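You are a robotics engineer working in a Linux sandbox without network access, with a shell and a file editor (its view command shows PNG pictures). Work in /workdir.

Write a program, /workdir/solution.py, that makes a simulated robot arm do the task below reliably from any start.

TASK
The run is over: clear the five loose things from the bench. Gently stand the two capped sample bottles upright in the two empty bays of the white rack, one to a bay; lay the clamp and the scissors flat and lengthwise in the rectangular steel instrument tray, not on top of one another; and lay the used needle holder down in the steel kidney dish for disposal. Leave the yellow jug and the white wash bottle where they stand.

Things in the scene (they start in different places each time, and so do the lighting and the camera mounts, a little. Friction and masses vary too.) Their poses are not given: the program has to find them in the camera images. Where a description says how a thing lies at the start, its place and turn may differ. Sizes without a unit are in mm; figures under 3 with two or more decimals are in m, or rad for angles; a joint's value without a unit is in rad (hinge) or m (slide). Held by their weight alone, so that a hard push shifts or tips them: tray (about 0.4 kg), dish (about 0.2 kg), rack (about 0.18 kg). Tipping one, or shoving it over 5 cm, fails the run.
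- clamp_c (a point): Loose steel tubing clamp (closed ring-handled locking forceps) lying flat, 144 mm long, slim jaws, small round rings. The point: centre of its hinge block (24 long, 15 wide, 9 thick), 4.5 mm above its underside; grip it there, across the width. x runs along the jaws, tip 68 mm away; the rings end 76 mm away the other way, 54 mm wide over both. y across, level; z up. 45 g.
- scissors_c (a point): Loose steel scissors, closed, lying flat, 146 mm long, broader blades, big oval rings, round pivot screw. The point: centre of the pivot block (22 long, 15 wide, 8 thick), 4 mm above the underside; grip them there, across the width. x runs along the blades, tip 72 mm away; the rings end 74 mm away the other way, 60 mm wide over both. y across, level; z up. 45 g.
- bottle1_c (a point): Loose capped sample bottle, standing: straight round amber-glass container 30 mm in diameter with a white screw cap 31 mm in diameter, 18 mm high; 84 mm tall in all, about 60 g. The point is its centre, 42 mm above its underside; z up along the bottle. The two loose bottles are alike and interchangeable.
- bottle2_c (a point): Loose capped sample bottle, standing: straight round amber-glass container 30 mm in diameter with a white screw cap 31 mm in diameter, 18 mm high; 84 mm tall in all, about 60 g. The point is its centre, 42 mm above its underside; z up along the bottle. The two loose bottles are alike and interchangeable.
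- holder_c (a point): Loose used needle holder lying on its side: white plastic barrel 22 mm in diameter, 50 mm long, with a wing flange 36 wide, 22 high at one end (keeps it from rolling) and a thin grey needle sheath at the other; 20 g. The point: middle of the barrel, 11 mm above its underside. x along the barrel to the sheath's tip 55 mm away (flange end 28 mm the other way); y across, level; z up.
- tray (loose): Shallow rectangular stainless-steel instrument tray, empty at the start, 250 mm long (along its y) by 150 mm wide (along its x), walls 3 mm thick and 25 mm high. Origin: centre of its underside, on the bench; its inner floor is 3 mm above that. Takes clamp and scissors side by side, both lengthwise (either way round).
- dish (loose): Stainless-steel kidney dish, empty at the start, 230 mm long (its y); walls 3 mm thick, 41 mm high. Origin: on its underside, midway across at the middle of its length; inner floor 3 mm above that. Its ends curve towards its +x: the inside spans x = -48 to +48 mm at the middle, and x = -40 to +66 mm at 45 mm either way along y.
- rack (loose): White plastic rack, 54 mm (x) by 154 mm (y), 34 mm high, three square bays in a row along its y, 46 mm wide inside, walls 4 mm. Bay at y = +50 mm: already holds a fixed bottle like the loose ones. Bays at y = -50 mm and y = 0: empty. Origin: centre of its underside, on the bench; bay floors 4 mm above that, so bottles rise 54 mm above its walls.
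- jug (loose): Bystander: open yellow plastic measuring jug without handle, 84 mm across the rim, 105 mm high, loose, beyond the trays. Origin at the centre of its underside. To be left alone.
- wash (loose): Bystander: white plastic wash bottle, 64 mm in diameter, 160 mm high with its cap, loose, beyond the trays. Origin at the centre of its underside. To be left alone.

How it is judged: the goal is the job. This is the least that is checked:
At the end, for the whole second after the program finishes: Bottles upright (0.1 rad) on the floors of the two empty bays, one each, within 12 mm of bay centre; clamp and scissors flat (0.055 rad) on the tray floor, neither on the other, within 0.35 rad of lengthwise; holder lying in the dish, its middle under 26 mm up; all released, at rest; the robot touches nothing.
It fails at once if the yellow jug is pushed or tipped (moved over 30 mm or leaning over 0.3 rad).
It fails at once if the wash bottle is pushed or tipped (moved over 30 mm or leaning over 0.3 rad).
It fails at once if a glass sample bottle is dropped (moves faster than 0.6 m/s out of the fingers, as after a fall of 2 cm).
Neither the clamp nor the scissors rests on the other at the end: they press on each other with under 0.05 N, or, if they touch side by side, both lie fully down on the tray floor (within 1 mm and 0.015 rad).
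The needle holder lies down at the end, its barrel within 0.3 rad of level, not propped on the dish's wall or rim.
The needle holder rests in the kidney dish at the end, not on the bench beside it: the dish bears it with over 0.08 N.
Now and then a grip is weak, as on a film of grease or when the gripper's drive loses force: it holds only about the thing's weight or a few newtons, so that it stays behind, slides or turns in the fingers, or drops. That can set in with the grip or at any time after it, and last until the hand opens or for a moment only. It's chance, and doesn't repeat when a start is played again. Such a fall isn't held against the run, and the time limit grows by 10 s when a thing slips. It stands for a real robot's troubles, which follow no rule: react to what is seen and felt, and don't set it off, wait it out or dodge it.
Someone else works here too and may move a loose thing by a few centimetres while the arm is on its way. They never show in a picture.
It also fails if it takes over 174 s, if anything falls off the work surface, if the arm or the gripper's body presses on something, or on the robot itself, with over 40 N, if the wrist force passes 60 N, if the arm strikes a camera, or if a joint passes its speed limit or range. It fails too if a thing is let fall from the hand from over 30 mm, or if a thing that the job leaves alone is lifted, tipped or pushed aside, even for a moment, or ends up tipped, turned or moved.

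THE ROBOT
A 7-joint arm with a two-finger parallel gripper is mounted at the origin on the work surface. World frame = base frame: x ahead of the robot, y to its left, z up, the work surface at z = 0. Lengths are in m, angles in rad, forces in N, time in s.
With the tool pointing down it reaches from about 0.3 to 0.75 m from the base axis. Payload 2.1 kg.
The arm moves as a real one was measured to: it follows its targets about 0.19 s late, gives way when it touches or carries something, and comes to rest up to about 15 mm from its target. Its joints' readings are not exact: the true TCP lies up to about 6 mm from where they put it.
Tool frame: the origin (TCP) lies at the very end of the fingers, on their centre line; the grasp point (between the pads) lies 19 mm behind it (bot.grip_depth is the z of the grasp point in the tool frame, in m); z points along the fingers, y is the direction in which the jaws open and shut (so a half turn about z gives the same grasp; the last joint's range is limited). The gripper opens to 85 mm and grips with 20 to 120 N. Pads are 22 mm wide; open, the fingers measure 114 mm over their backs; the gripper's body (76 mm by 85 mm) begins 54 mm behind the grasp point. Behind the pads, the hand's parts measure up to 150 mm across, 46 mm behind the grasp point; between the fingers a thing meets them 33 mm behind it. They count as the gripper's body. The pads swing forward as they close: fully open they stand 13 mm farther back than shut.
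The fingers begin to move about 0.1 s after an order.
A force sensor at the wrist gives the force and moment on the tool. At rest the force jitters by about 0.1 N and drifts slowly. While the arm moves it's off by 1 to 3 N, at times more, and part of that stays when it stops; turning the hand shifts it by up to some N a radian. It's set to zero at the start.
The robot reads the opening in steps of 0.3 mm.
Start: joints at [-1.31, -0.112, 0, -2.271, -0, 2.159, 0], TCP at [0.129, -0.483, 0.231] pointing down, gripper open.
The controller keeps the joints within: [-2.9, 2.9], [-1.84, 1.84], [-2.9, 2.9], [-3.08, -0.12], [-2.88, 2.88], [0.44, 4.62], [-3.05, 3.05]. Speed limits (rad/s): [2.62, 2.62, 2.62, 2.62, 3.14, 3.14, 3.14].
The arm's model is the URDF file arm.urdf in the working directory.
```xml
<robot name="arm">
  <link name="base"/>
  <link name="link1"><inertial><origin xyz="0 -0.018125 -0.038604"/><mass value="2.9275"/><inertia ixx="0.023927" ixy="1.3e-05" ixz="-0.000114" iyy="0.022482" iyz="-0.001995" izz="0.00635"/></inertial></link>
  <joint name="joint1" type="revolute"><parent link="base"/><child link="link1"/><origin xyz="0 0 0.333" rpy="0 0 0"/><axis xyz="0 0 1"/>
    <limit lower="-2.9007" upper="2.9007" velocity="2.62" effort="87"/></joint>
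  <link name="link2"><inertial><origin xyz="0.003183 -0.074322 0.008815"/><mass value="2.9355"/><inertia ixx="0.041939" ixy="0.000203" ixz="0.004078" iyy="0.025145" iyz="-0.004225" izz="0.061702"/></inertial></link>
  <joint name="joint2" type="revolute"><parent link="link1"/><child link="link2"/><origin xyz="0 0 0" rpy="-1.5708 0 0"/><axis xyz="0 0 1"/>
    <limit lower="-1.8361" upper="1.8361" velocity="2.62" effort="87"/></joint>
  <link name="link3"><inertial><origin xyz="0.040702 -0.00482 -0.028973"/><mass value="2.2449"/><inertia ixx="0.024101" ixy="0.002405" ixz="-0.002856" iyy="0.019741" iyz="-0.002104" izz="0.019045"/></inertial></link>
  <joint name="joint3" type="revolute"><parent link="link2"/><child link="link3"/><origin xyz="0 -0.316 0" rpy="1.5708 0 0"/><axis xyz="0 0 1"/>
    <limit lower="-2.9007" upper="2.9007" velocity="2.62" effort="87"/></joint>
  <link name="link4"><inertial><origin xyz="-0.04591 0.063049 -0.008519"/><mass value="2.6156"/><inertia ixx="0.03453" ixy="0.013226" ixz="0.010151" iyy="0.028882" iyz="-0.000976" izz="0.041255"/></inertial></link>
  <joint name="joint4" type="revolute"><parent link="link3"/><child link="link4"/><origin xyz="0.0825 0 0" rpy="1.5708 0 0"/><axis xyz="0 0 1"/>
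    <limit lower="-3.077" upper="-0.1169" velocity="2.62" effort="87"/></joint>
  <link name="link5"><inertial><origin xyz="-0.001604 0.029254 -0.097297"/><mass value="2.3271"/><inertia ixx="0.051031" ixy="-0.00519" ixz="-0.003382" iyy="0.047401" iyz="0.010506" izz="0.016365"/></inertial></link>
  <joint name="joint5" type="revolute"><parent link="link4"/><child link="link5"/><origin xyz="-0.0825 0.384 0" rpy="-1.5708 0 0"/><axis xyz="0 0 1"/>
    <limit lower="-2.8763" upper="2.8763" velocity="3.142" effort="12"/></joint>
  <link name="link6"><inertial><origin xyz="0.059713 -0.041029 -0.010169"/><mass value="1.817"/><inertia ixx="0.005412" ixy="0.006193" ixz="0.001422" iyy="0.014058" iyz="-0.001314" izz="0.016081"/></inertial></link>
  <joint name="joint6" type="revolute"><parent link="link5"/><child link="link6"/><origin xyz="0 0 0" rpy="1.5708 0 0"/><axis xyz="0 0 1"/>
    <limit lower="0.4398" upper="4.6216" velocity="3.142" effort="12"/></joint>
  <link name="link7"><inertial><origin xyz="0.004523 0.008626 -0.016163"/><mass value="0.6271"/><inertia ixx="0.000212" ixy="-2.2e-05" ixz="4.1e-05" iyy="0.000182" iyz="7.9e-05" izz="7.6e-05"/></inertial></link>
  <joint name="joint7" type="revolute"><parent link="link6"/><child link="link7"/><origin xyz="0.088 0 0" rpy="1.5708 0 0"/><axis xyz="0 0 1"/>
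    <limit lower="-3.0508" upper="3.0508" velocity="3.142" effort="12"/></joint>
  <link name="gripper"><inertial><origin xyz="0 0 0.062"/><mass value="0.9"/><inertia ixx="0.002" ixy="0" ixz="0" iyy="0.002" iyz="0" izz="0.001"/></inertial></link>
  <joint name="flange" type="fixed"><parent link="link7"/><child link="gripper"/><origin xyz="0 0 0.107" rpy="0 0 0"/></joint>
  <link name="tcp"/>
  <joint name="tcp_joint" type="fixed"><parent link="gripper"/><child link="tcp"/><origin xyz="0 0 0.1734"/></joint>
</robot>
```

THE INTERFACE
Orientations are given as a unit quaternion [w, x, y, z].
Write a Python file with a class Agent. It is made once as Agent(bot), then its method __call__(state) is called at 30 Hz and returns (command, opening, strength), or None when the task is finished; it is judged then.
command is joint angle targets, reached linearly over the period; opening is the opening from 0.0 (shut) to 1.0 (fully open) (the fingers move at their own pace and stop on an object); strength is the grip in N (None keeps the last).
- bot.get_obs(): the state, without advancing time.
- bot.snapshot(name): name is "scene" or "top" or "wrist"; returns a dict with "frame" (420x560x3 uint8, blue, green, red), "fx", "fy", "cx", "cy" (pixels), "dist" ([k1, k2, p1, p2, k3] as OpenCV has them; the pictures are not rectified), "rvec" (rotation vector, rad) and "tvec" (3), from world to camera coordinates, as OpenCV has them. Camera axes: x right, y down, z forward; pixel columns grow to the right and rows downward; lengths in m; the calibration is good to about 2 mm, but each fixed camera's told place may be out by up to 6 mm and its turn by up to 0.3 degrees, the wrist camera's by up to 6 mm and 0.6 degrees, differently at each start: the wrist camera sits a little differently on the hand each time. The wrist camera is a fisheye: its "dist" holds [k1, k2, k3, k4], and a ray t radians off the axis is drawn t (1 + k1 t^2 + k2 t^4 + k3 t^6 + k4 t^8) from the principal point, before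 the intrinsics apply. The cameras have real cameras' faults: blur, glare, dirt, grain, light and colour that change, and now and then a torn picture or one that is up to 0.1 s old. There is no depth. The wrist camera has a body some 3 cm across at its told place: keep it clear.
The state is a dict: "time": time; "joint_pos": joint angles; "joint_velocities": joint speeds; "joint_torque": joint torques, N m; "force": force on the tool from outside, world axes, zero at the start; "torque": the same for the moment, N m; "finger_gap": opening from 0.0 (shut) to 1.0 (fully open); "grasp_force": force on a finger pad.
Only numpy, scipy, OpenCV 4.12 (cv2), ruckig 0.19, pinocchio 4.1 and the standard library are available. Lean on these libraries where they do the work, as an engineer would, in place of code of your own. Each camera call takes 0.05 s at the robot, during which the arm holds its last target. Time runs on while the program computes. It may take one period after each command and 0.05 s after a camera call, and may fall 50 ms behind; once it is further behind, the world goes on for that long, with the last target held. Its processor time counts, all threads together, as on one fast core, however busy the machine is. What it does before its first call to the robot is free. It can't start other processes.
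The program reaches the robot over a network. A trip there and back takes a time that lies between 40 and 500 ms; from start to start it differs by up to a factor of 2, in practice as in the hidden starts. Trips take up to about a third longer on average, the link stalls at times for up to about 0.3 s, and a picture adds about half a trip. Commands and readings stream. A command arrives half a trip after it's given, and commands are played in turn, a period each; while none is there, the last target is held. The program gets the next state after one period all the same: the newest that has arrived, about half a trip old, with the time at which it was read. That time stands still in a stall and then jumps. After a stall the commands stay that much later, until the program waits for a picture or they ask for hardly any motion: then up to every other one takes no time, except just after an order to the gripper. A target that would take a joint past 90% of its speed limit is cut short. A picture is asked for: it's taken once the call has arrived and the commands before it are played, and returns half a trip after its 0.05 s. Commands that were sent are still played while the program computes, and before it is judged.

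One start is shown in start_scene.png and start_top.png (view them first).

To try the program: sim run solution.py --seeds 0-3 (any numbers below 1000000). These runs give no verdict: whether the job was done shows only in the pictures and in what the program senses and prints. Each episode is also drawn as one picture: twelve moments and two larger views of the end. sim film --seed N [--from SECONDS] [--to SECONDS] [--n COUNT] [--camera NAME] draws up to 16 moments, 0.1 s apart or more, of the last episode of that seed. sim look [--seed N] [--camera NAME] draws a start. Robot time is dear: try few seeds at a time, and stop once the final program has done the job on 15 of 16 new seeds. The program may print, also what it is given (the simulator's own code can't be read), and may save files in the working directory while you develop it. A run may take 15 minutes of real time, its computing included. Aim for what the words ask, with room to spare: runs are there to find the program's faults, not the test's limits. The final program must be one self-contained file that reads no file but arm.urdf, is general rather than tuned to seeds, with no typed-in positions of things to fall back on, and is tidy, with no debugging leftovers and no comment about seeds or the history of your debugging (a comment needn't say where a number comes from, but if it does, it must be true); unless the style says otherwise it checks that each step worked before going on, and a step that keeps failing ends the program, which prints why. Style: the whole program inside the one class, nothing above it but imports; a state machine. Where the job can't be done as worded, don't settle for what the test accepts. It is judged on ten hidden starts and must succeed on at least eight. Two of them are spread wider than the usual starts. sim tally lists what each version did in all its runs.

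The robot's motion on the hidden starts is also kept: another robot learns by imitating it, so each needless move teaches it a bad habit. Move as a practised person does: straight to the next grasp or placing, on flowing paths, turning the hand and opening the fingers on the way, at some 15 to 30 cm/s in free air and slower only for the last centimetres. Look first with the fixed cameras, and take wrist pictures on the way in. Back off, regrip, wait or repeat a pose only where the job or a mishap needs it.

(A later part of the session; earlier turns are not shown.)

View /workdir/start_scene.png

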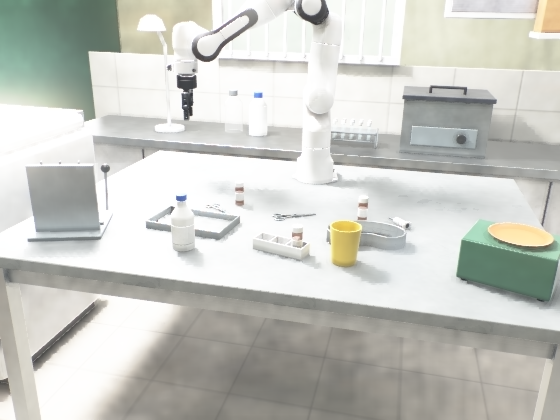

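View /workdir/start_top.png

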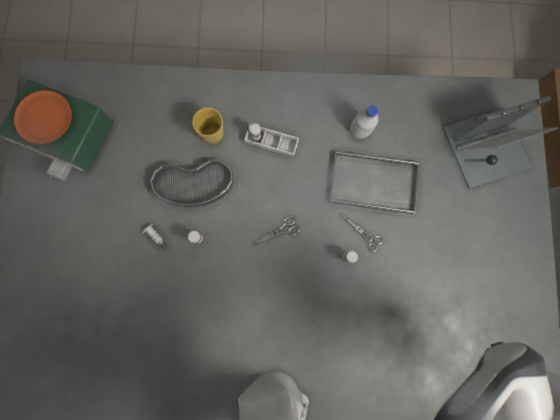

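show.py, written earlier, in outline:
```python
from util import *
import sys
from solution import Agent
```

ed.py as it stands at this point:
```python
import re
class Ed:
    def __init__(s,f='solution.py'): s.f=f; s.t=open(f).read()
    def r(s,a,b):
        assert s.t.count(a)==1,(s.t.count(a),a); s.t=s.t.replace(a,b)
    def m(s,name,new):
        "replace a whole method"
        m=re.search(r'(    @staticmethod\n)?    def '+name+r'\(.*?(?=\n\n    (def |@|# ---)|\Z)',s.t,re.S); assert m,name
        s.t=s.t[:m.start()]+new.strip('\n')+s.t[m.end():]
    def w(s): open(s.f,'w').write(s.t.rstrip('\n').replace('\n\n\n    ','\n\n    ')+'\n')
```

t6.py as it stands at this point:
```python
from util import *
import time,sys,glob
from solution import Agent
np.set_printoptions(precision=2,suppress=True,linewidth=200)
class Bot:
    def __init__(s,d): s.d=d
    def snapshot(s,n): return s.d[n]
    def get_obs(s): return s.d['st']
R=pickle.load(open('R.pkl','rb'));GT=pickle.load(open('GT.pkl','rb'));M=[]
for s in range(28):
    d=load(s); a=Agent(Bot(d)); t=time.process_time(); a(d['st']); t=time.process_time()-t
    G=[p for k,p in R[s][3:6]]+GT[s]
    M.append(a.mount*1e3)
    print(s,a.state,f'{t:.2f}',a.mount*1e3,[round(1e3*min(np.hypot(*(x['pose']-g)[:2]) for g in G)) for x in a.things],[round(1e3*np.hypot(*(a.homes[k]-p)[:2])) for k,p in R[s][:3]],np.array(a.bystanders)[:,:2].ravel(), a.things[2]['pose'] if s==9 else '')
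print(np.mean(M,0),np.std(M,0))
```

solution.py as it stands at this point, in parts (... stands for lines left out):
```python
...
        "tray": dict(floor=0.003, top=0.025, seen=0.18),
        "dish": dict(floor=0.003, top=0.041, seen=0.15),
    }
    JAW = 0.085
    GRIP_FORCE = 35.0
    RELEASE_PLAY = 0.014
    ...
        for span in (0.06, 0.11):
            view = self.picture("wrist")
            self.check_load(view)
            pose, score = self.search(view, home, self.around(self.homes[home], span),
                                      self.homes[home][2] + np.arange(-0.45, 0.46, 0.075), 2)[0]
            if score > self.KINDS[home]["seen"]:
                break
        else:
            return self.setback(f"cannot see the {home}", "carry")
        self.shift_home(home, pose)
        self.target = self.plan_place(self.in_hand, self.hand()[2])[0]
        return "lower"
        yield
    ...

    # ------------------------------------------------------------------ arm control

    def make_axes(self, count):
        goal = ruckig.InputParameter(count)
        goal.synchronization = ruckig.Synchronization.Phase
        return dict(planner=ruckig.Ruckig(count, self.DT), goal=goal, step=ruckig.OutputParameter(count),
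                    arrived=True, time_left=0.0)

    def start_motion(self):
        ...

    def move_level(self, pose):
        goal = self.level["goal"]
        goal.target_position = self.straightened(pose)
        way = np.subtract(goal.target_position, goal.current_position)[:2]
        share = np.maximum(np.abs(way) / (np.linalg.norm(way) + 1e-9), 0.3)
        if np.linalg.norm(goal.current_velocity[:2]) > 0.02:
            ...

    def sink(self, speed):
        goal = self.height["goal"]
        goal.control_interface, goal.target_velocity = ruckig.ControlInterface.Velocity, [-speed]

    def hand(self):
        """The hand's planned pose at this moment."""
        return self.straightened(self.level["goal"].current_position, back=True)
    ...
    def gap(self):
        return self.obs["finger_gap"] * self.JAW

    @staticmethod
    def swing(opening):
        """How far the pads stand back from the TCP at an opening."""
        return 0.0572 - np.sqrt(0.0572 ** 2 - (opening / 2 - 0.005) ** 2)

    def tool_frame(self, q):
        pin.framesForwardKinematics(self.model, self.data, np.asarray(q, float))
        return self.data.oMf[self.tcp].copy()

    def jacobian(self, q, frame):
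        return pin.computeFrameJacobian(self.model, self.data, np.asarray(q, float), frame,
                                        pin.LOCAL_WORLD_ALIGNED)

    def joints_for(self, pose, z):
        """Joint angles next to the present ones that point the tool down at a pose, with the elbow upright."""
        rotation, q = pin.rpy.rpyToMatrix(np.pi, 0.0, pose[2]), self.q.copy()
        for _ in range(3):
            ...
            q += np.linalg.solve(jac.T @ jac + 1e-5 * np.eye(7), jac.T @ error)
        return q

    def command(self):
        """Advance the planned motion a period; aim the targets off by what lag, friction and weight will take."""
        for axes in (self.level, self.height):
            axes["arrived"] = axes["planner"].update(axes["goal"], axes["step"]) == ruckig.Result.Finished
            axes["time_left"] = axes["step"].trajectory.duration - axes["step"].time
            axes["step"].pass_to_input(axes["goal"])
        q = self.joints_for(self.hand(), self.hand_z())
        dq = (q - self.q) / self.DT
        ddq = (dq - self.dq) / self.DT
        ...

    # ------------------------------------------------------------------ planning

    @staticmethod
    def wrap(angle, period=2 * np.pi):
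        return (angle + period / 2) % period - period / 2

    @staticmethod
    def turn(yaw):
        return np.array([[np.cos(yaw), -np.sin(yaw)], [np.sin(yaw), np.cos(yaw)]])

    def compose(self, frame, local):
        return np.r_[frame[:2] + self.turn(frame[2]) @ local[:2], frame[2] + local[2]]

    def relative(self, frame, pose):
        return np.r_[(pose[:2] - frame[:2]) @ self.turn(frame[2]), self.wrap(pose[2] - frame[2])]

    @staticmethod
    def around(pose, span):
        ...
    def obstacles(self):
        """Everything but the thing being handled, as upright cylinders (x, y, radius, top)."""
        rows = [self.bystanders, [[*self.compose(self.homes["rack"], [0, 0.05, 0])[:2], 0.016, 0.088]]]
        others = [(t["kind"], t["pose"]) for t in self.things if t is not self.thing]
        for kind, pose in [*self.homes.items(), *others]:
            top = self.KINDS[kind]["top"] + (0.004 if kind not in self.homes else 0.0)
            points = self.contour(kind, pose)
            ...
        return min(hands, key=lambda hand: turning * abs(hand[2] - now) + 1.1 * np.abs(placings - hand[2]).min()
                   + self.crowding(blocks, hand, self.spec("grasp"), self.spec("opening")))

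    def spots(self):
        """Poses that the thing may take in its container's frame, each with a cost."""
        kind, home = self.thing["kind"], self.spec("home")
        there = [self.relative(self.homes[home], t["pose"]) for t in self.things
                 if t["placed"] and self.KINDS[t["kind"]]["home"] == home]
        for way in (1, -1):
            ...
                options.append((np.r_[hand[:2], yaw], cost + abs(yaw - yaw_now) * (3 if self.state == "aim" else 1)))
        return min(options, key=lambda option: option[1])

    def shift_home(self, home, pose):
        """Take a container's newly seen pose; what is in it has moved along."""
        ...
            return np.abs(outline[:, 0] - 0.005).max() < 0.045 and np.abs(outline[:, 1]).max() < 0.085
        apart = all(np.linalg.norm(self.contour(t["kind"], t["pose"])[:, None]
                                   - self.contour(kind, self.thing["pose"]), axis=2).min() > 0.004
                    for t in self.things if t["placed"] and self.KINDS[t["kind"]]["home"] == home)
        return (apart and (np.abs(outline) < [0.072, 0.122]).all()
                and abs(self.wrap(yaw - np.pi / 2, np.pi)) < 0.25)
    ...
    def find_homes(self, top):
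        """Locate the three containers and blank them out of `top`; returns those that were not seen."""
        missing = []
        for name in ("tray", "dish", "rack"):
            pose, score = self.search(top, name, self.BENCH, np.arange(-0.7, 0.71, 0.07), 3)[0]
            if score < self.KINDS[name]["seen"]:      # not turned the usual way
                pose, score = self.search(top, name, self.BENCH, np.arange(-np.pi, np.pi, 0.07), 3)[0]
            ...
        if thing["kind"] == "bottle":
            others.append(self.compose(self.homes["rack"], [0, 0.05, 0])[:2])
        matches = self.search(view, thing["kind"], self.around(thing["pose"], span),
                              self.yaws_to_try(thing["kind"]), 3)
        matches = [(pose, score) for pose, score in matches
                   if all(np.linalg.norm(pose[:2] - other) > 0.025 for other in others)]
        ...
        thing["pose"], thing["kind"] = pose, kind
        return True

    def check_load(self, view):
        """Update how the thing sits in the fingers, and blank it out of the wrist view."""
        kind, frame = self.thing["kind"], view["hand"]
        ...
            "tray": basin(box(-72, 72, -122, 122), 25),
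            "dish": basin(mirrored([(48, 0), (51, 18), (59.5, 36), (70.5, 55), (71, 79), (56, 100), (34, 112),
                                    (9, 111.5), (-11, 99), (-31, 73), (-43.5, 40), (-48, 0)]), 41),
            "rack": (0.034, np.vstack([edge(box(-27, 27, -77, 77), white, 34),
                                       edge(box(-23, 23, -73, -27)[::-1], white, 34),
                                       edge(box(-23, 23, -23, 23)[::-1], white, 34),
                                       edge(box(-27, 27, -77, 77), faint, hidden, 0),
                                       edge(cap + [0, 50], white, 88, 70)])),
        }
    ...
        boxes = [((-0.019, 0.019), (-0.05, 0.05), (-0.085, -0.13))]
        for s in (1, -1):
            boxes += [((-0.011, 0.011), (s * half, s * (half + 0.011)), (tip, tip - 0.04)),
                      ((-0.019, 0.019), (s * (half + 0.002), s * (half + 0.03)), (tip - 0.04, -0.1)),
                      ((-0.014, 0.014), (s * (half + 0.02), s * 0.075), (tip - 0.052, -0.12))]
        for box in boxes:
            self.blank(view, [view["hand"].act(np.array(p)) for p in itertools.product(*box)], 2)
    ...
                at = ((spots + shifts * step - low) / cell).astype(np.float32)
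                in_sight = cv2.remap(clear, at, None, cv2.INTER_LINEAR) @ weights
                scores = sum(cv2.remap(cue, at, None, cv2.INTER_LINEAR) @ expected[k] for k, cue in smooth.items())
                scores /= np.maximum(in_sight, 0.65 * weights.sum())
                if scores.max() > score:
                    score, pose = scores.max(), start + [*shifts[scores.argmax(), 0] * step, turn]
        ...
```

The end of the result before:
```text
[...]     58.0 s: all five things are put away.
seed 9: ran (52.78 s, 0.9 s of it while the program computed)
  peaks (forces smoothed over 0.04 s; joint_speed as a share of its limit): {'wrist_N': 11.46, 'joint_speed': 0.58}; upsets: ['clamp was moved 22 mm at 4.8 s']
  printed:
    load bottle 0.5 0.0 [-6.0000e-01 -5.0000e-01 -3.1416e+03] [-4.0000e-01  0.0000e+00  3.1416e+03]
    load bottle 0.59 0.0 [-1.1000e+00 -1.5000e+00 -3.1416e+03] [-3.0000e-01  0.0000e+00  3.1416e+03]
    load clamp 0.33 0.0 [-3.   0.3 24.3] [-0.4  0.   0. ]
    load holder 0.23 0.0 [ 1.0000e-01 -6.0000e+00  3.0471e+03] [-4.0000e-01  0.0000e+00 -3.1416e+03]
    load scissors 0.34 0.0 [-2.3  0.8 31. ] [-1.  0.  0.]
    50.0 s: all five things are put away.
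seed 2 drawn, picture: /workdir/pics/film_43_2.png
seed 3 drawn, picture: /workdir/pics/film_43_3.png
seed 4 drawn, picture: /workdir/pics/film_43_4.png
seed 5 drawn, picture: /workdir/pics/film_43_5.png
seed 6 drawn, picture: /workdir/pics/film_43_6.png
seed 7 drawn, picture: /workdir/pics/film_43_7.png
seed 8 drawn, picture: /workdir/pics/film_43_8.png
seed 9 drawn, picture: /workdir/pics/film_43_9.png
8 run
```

```bash
cd /workdir; cat > sel.py <<'E'
from show import *
# usage: sel.py "cond" seeds...
I=[]
for s in sys.argv[2:]:
    r=pickle.load(open(f'runs/s{s}.pkl','rb'))
    for i,p in enumerate(r['P']):
        if eval(sys.argv[1]):
            f=draw(p); cv2.putText(f,f's{s} #{i}',(3,40),0,.6,(255,0,0),2); I.append(f)
I=I[:30]; n=4 if len(I)<=16 else 6
cv2.imwrite('m.png',tile(I,n)); print(len(I))
E
python sel.py "p['state']=='aim' and p['kind']=='bottle' and (s!='3' or p['t']<12)" 3 4 8 9 6
```

View /workdir/m.png

```text
14
```

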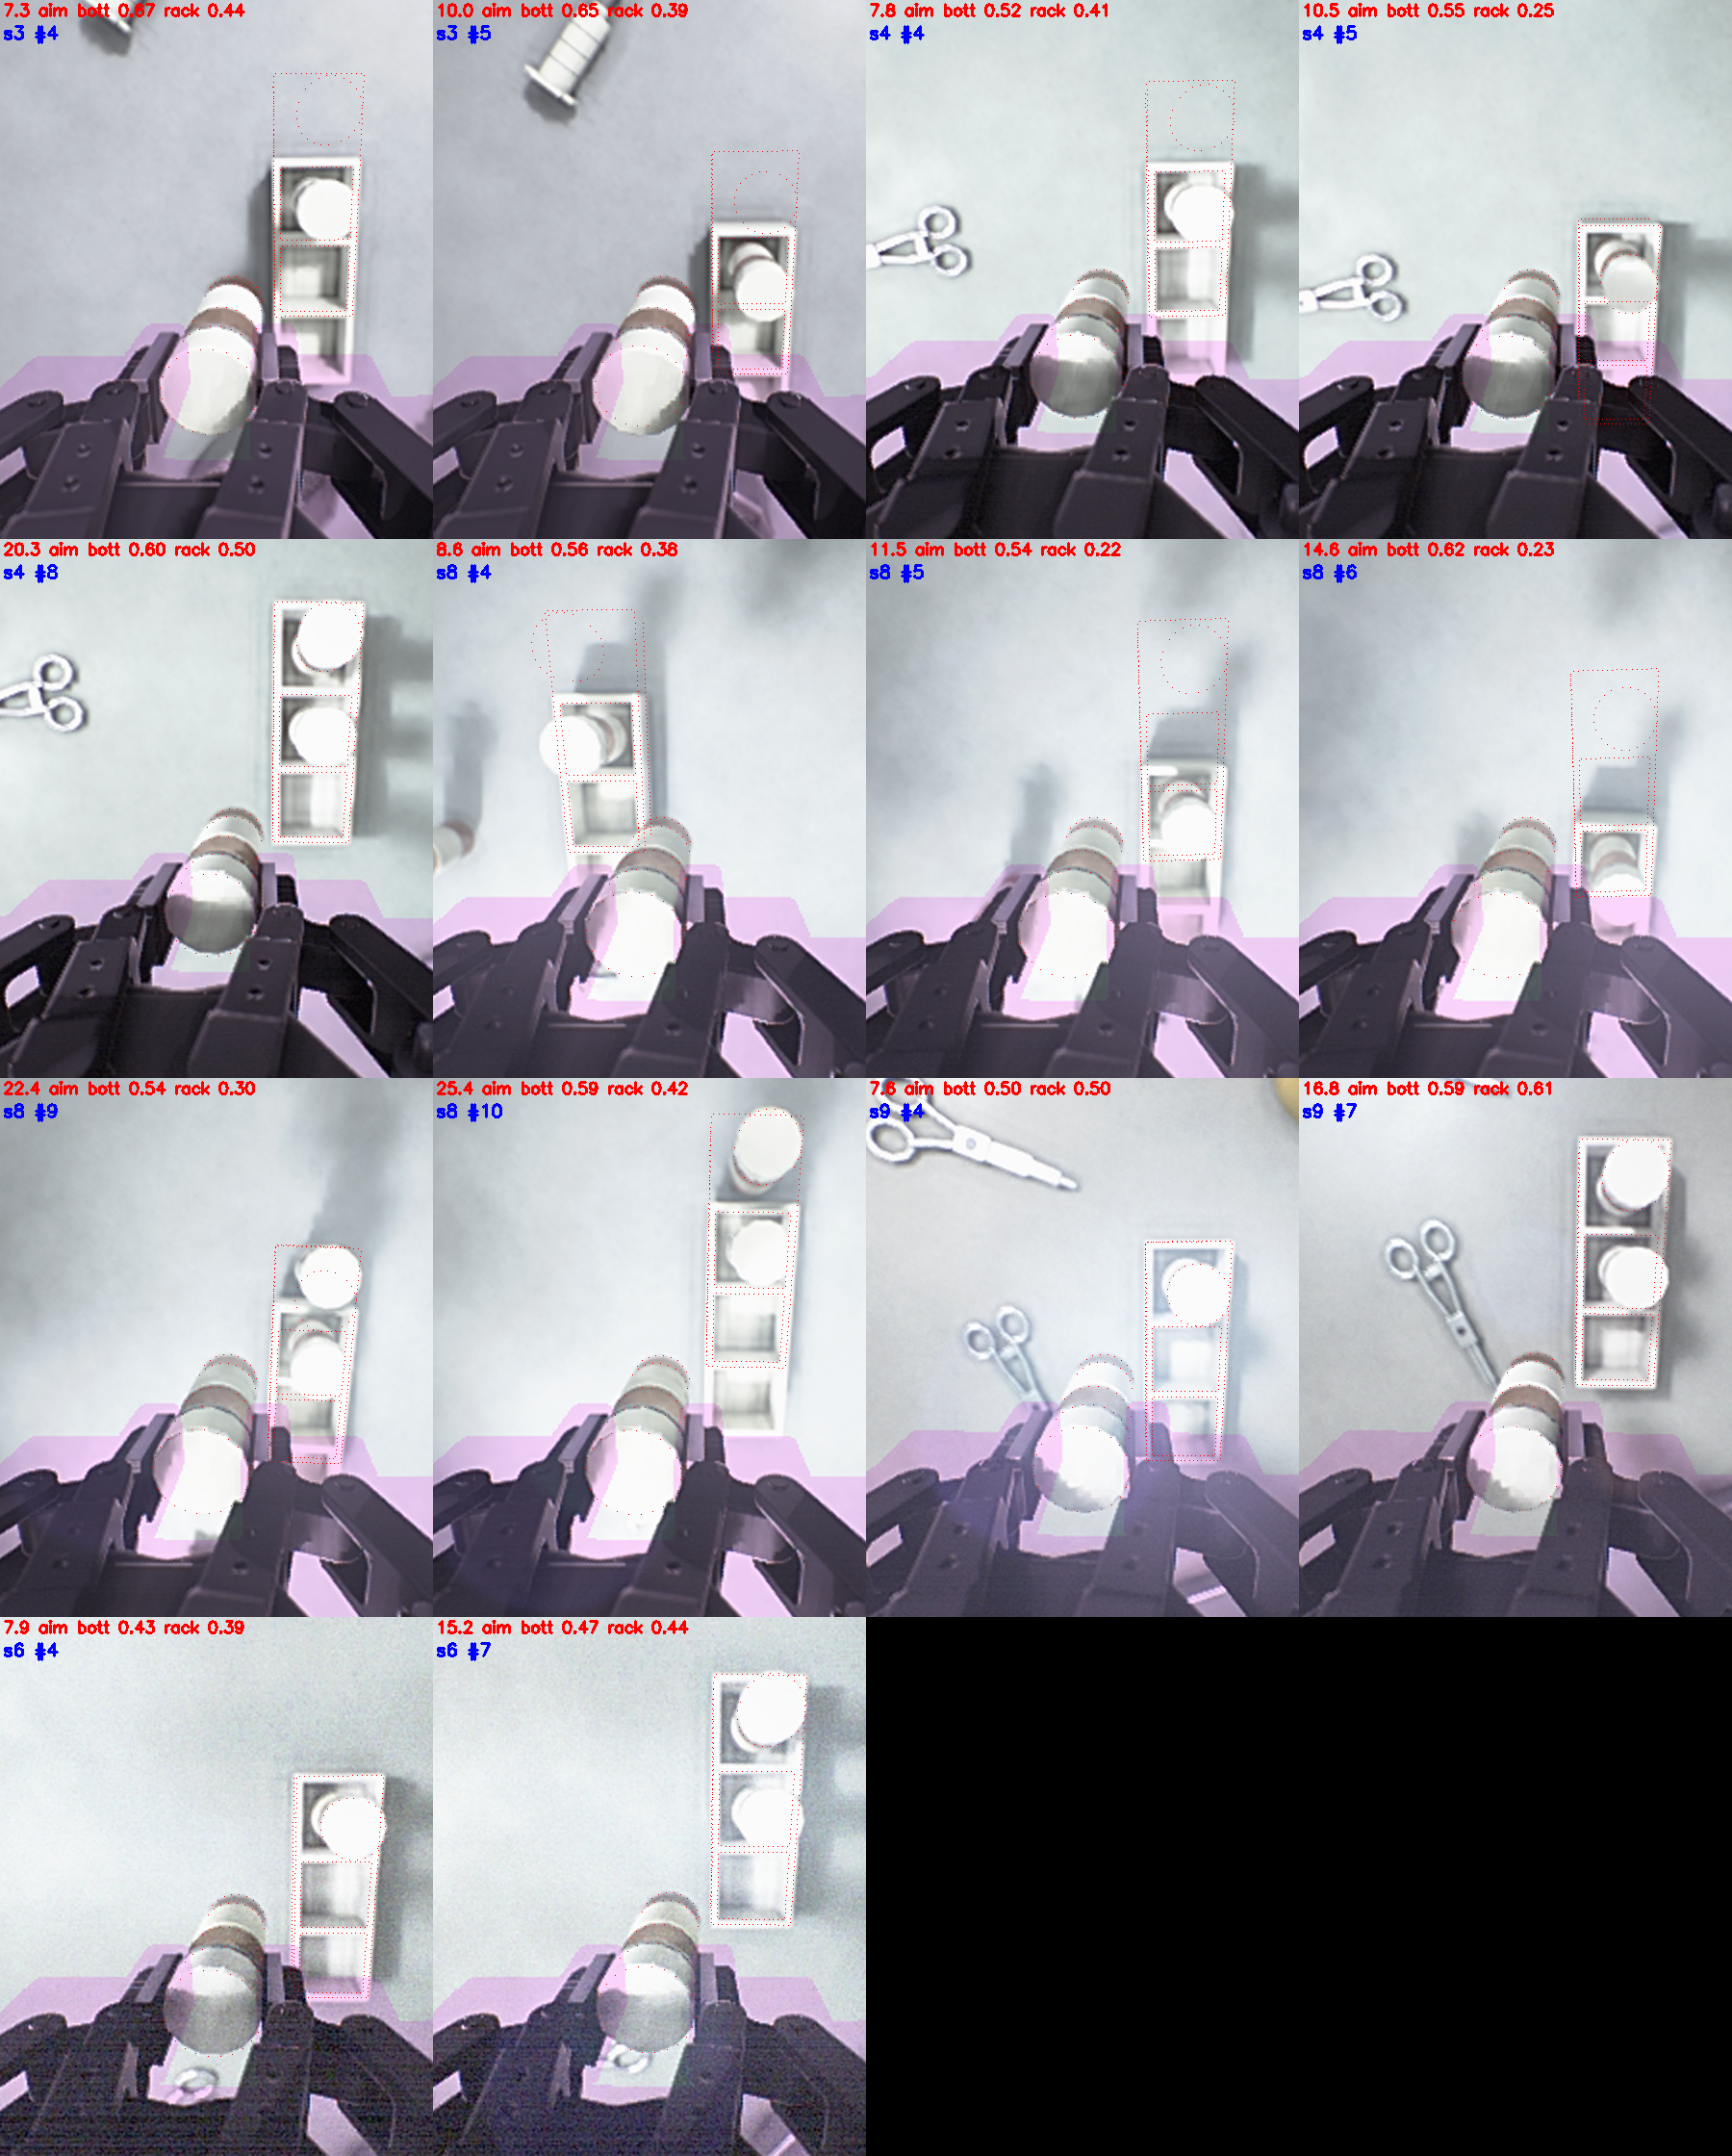

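```bash
cd /workdir; python - <<'E'
from ed import Ed
e=Ed()
e.m('search','''
    def search(self, view, kind, area, yaws, count, expected_at=None):
        """The best matches (pose, score) of a thing with its centre in `area` and in reach, best first.

        The best match next to `expected_at` is always among them, and is favoured a little.
        """
        z, shape = self.shapes[kind]
        cell, eye = 0.004, view["eye"]
        half = int(np.hypot(*shape[:, :2].T).max() / cell) + 4
        cues, clear = self.cues(view, shape, z, np.add(area, half * cell * np.array([-1, 1, -1, 1])), cell / 2, 4.0)
        if kind in ("clamp", "scissors", "tray", "dish"):     # thin steel has no steady sign at this scale
            del cues[0], cues[1]
        extent = (np.array(clear.shape) + 1) // 2
        rows, cols = extent - 2 * half
        size = [cv2.getOptimalDFTSize(int(n)) for n in extent]

        def spectrum(image):
            return cv2.dft(np.pad(cv2.pyrDown(image), [(0, n) for n in size - extent]))

        def correlate(layers, at):
            total = 0
            for image, values in layers:
                stencil = np.zeros(size, np.float32)
                np.add.at(stencil, at, values.astype(np.float32))
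                total += cv2.mulSpectrums(image, cv2.dft(stencil, nonzeroRows=2 * half + 1), 0, conjB=True)
            return cv2.idft(total, flags=cv2.DFT_SCALE | cv2.DFT_REAL_OUTPUT)[:rows, :cols]

        cues, clear = {k: spectrum(cue) for k, cue in cues.items()}, spectrum(clear)
        middle = np.array([area[0] + area[1], area[2] + area[3]]) / 2
        best, best_yaw = np.full((rows, cols), -1.0), np.zeros((rows, cols))
        for yaw in yaws:
            spots, expected, weights = self.edges_seen(shape, np.r_[middle, yaw], eye, z)
            at = tuple(np.clip(np.round((spots - middle) / cell).astype(int) + half, 0, 2 * half).T[::-1])
            in_sight = correlate([(clear, weights)], at) if "hand" in view else weights.sum()
            score = correlate([(cue, expected[k]) for k, cue in cues.items()], at)
            score /= np.maximum(in_sight, self.LEAST_IN_SIGHT * weights.sum())
            best_yaw[score > best] = yaw
            best = np.maximum(best, score)
        xs, ys = np.meshgrid(area[0] + cell * np.arange(cols), area[2] + cell * np.arange(rows))
        best[np.hypot(xs, ys) > self.OUTER_REACH] = -1
        near = np.zeros_like(xs) if expected_at is None else np.hypot(xs - expected_at[0], ys - expected_at[1]) < 0.02
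        matches = []
        for i in range(count):
            peak = (best + (i == 0) * near).argmax()
            pose, score = self.refine(view, kind, [xs.flat[peak], ys.flat[peak], best_yaw.flat[peak]])
            matches.append((pose, score * (1.15 if near.flat[peak] else 1.0)))
            best[np.hypot(xs - xs.flat[peak], ys - ys.flat[peak]) < (0.009 if kind in self.HOMES else 0.024)] = -1
        return sorted(matches, key=lambda match: -match[1])
''')
e.r("0.65 * weights.sum()","self.LEAST_IN_SIGHT * weights.sum()")
e.r("    JAW = 0.085",'''    HOMES = ("tray", "dish", "rack")
    LEAST_IN_SIGHT = 0.6                  # a match loses score when less of the outline than this is in sight
    JAW = 0.085''')
e.r('for name in ("tray", "dish", "rack"):','for name in self.HOMES:')
e.r("np.arange(-0.7, 0.71, 0.07), 3)","np.arange(-0.7, 0.71, 0.07), 5)")
e.r('''            pose, score = self.search(view, home, self.around(self.homes[home], span),
                                      self.homes[home][2] + np.arange(-0.45, 0.46, 0.075), 2)[0]
            if score > self.KINDS[home]["seen"]:
                break''','''            if self.spot_home(view, span):
                break''')
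e.r("        self.shift_home(home, pose)\n","")
e.m('shift_home','')
e.r('''    def check_load(''','''    def spot_home(self, view, span):
        """Update the container's pose from a wrist view, if it is seen; what is in it has moved along."""
        home = self.spec("home")
        was = self.homes[home]
        pose, score = self.search(view, home, self.around(was, span), was[2] + np.arange(-6, 7) * 0.07, 5, was)[0]
        if score < self.KINDS[home]["seen"]:
            return False
        for thing in self.housemates():
            thing["pose"] = self.compose(pose, self.relative(was, thing["pose"]))
        self.homes[home] = pose
        return True

    def check_load(''')
e.r('''    def spots(self):''','''    def housemates(self):
        """The things already put in the container that this one goes to."""
        return [t for t in self.things if t["placed"] and self.KINDS[t["kind"]]["home"] == self.spec("home")]

    def spots(self):''')
e.r('''for t in self.things
                 if t["placed"] and self.KINDS[t["kind"]]["home"] == home]''','for t in self.housemates()]')
e.r('''for t in self.things if t["placed"] and self.KINDS[t["kind"]]["home"] == home)''','for t in self.housemates())')
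e.r('''self.yaws_to_try(thing["kind"]), 3)''','''self.yaws_to_try(thing["kind"]), 4, thing["pose"])''')
e.r('''            "rack": (0.034, np.vstack([edge(box(-27, 27, -77, 77), white, 34),
                                       edge(box(-23, 23, -73, -27)[::-1], white, 34),
                                       edge(box(-23, 23, -23, 23)[::-1], white, 34),
                                       edge(box(-27, 27, -77, 77), faint, hidden, 0),
                                       edge(cap + [0, 50], white, 88, 70)])),''','''            "rack": (0.034, np.vstack([edge(box(-27, 27, -77, 77), white, 34),
                                       *[edge(box(-23, 23, y - 23, y + 23)[::-1], white, 34) for y in (-50, 0, 50)],
                                       edge(box(-27, 27, -77, 77), faint, hidden, 0),
                                       edge(cap + [0, 50], (1.5, 0, 0), 88, 70)])),''')
e.r('''((-0.019, 0.019), (s * (half + 0.002), s * (half + 0.03)), (tip - 0.04, -0.1)),
                      ((-0.014, 0.014), (s * (half + 0.02), s * 0.075), (tip - 0.052, -0.12))]''','''((-0.019, 0.019), (s * (half + 0.004), s * (half + 0.015)), (tip - 0.042, -0.075)),
                      ((-0.008, 0.008), (s * (half + 0.01), s * (half + 0.03)), (tip - 0.042, -0.12)),
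                      ((-0.012, 0.012), (s * (half + 0.03), s * 0.06), (tip - 0.058, -0.12))]''')
e.r('''            axes["arrived"] = axes["planner"].update(axes["goal"], axes["step"]) == ruckig.Result.Finished
            axes["time_left"] = axes["step"].trajectory.duration - axes["step"].time
            axes["step"].pass_to_input(axes["goal"])
''','''            if not axes["arrived"]:
                self.advance(axes)
''')
e.r('''    def command(self):''','''    @staticmethod
    def advance(axes):
        goal, step = axes["goal"], axes["step"]
        try:
            result = axes["planner"].update(goal, step)
        except ruckig.RuckigError:            # a move too small to be timed across the axes
            goal.synchronization = ruckig.Synchronization.No
            result = axes["planner"].update(goal, step)
        step.pass_to_input(goal)
        axes["time_left"] = step.trajectory.duration - step.time
        if result == ruckig.Result.Finished and goal.control_interface == ruckig.ControlInterface.Position:
            goal.current_velocity = goal.current_acceleration = [0.0] * goal.degrees_of_freedom
            axes["arrived"] = True

    def command(self):''')
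e.m('make_axes','''
    def make_axes(self, count):
        return dict(planner=ruckig.Ruckig(count, self.DT), goal=ruckig.InputParameter(count),
                    step=ruckig.OutputParameter(count), arrived=True, time_left=0.0)
''')
e.r("        goal.target_position = self.straightened(pose)\n","        goal.target_position, goal.synchronization = self.straightened(pose), ruckig.Synchronization.Phase\n")
e.r("ruckig.ControlInterface.Velocity, [-speed]\n",'ruckig.ControlInterface.Velocity, [-speed]\n        self.height["arrived"] = False\n')
e.w()
E
cat > replay.py <<'E'
from show import *
def mk(p,a):
    v=dict(p); v['gray']=cv2.cvtColor(p['frame'],cv2.COLOR_BGR2GRAY).astype(np.float32); v['clear']=np.ones((420,560),np.float32); a.obs=p['obs']
    if 'hand' in p:
        v['hand']=pin.SE3(p['hand']); v['eye']=p['eye']+[0,0,p['bench']]; a.blank_hand(v); v['eye']=p['eye']
    return v
E
cat > t7.py <<'E'
from replay import *
np.set_printoptions(precision=1,suppress=True,linewidth=200)
I=[]
for s in range(1,10):
    r=pickle.load(open(f'runs/s{s}.pkl','rb')); H=[p for p in r['P'] if p['state']=='sight'][0]['homes']
    for i,p in enumerate(r['P']):
        if p['state']!='aim' or (s==3 and i>5): continue
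        v=mk(p,A); k=p['kind']; home=A.KINDS[k]['home']; was=H[home]
        f=v['hand']; hand=np.r_[f.translation[:2],np.arctan2(f.rotation[1,0],f.rotation[0,0])]
        A.blank_thing(v,k,A.compose(hand,p['in_hand']),f.translation[2]-p['grasp_z'])
        m=A.search(v,home,A.around(was,.06),was[2]+np.arange(-6,7)*.07,5,was)
        print(s,i,home,A.relative(was,m[0][0])*1e3,[(round(float(b),2),round(1e3*np.hypot(*(a-m[0][0])[:2]))) for a,b in m])
        if home!='rack' or i==4:
            q=dict(p,clear=v['clear'],fits=[(home,m[0][0],m[0][1],0)]); I.append(draw(q))
cv2.imwrite('m.png',tile(I[:24],6))
E
export OMP_NUM_THREADS=1 OPENBLAS_NUM_THREADS=1; python t7.py;  python t6.py | cut -c1-90 | grep -E ', [0-9]{2,}|\[[0-9]{2,},|surv'
```

View /workdir/m.png

```text
1 4 rack [  6.3 -17.9  22.2] [(0.53, 0), (0.36, 50), (0.31, 17), (0.29, 10), (0.28, 17)]
1 7 rack [  4.9 -16.9  14.8] [(0.51, 0), (0.37, 49), (0.33, 16), (0.29, 14), (0.25, 6)]
1 10 tray [  6.2 -15.5  11. ] [(0.51, 0), (0.48, 2), (0.36, 7), (0.31, 3), (0.23, 9)]
1 13 dish [  2.6 -15.7 -43.3] [(0.48, 0), (0.38, 4), (0.34, 10), (0.33, 2), (0.31, 12)]
1 16 tray [ 10.1 -14.    5.5] [(0.67, 0), (0.61, 0), (0.53, 1), (0.46, 17), (0.36, 13)]
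2 4 rack [-7.8 -9.   4.9] [(0.62, 0), (0.38, 8), (0.32, 50), (0.31, 21), (0.28, 18)]
2 7 rack [-8.4 -9.1  0. ] [(0.65, 0), (0.46, 50), (0.44, 8), (0.32, 23), (0.31, 26)]
2 10 tray [-3.5 -8.3  0. ] [(0.82, 0), (0.62, 7), (0.59, 2), (0.44, 7), (0.41, 20)]
2 13 dish [-1.6 -7.5 -3.3] [(0.54, 0), (0.43, 5), (0.36, 7), (0.36, 20), (0.3, 5)]
2 16 tray [ 1.1 -6.7 -6.6] [(0.84, 0), (0.81, 0), (0.69, 1), (0.57, 5), (0.37, 3)]
3 4 rack [-1.8 -4.8  4.9] [(0.47, 0), (0.31, 50), (0.29, 10), (0.25, 20), (0.12, 23)]
3 5 rack [-0.8 -4.8  7.4] [(0.61, 0), (0.39, 6), (0.39, 10), (0.32, 20), (0.24, 21)]
4 4 rack [ 5.8 -7.5 19.7] [(0.43, 0), (0.31, 50), (0.29, 14), (0.23, 18), (0.23, 31)]
4 5 rack [ 6.4 -8.7 17.3] [(0.44, 0), (0.32, 6), (0.27, 20), (0.25, 9), (0.2, 20)]
4 8 rack [ 3.8 -7.5  9.9] [(0.58, 0), (0.39, 49), (0.38, 51), (0.37, 16), (0.3, 14)]
4 11 tray [  9.1 -12.6  15.2] [(0.44, 0), (0.36, 0), (0.3, 2), (0.29, 16), (0.25, 8)]
4 14 tray [ 11.4 -13.8  -2.8] [(0.72, 0), (0.49, 19), (0.48, 4), (0.39, 2), (0.17, 7)]
4 17 dish [ 8.1  2.4 -3.4] [(0.5, 0), (0.5, 0), (0.36, 2), (0.35, 4), (0.29, 6)]
5 4 rack [ 3.5 -5.2 12.3] [(0.61, 0), (0.59, 1), (0.36, 50), (0.32, 13), (0.31, 11)]
5 7 rack [ 4.4 -3.6  9.9] [(0.6, 0), (0.39, 51), (0.39, 15), (0.37, 50), (0.33, 24)]
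5 10 tray [ 0.6 -7.2  5.5] [(0.73, 0), (0.7, 0), (0.59, 7), (0.51, 18), (0.35, 4)]
5 13 dish [ 5.1 -4.5 36.7] [(0.54, 0), (0.41, 5), (0.38, 6), (0.34, 14), (0.33, 5)]
5 16 tray [-0.8 -9.5 -2.8] [(0.6, 0), (0.58, 0), (0.57, 0), (0.35, 11), (0.27, 7)]
6 4 rack [ 9.3 -4.8  4.9] [(0.43, 0), (0.28, 51), (0.25, 15), (0.21, 20), (0.2, 21)]
6 7 rack [ 7.7 -3.8  0. ] [(0.51, 0), (0.32, 50), (0.29, 51), (0.24, 14), (0.24, 34)]
6 10 tray [ 1.6 -5.1  5.5] [(0.51, 0), (0.42, 12), (0.39, 17), (0.33, 17), (0.33, 24)]
7 4 rack [ 2.5 -6.1  4.9] [(0.57, 0), (0.42, 50), (0.37, 14), (0.37, 51), (0.35, 12)]
7 7 rack [ 1.2 -5.1  4.9] [(0.65, 0), (0.42, 50), (0.37, 51), (0.34, 27), (0.27, 29)]
7 10 tray [-1.5 -3.  11. ] [(0.83, 0), (0.6, 15), (0.57, 8), (0.38, 22), (0.24, 26)]
7 13 dish [ 7.  -2.7 35. ] [(0.62, 0), (0.37, 19), (0.37, 8), (0.36, 8), (0.16, 25)]
7 16 tray [-2.7 -4.9  2.8] [(0.69, 0), (0.67, 0), (0.61, 0), (0.49, 11), (0.28, 17)]
8 4 rack [  1.6  -2.  -26.6] [(0.49, 0), (0.48, 1), (0.33, 50), (0.24, 13), (0.21, 26)]
8 5 rack [ 5.3 -2.3 19.7] [(0.44, 0), (0.29, 11), (0.23, 22), (0.23, 3), (0.17, 15)]
8 6 rack [ 6.3 -3.3  9.9] [(0.34, 0), (0.28, 6), (0.25, 3), (0.18, 33), (0.12, 19)]
8 9 rack [ 5.  -2.8  4.9] [(0.44, 0), (0.34, 51), (0.24, 27), (0.18, 21), (0.18, 15)]
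8 10 rack [ 4.  -1.9 -4.9] [(0.47, 0), (0.41, 51), (0.29, 50), (0.24, 22), (0.23, 21)]
8 13 dish [ -1.   -3.3 -13.3] [(0.56, 0), (0.38, 12), (0.36, 14), (0.33, 15), (0.13, 27)]
8 16 tray [ 1.1 -3.1 -5.5] [(0.86, 0), (0.84, 0), (0.75, 1), (0.67, 10), (0.3, 5)]
8 19 tray [ 0.6 -3.7 -9.7] [(0.78, 0), (0.67, 2), (0.6, 10), (0.6, 10), (0.3, 23)]
9 4 rack [-1.4 -7.6  9.9] [(0.56, 0), (0.36, 14), (0.35, 51), (0.31, 14), (0.29, 17)]
9 7 rack [-2.8 -7.   4.9] [(0.7, 0), (0.46, 51), (0.41, 15), (0.37, 14), (0.32, 25)]
9 10 tray [-8.8 -7.3  9.3] [(0.45, 0), (0.43, 0), (0.36, 0), (0.27, 16), (0.17, 23)]
9 13 dish [-3.4 -3.7 23.4] [(0.56, 0), (0.56, 0), (0.3, 12), (0.24, 7), (0.19, 25)]
9 16 tray [-9.7 -6.2 12.4] [(0.65, 0), (0.58, 1), (0.49, 6), (0.37, 5), (0.36, 2)]
3 approach 2.57 [-0.52  0.8   1.62  4.52] [0, 0, 0, 3, 190] [1, 1, 1] [ 0.81  0.25  0.77 -
9 approach 2.47 [-3.    0.52  0.24 -4.48] [0, 0, 252, 1, 0] [0, 0, 0] [ 0.75  0.21  0.74 -
10 approach 2.49 [ 3.18 -1.68 -4.16 -0.16] [0, 0, 1, 0, 1] [14, 0, 0] [ 0.74 -0.24  0.73  
26 survey 1.66 [  0.3   -3.92  -0.54 -10.8 ] [] [0, 8, 0] [ 0.77  0.2   0.75 -0.21]
```

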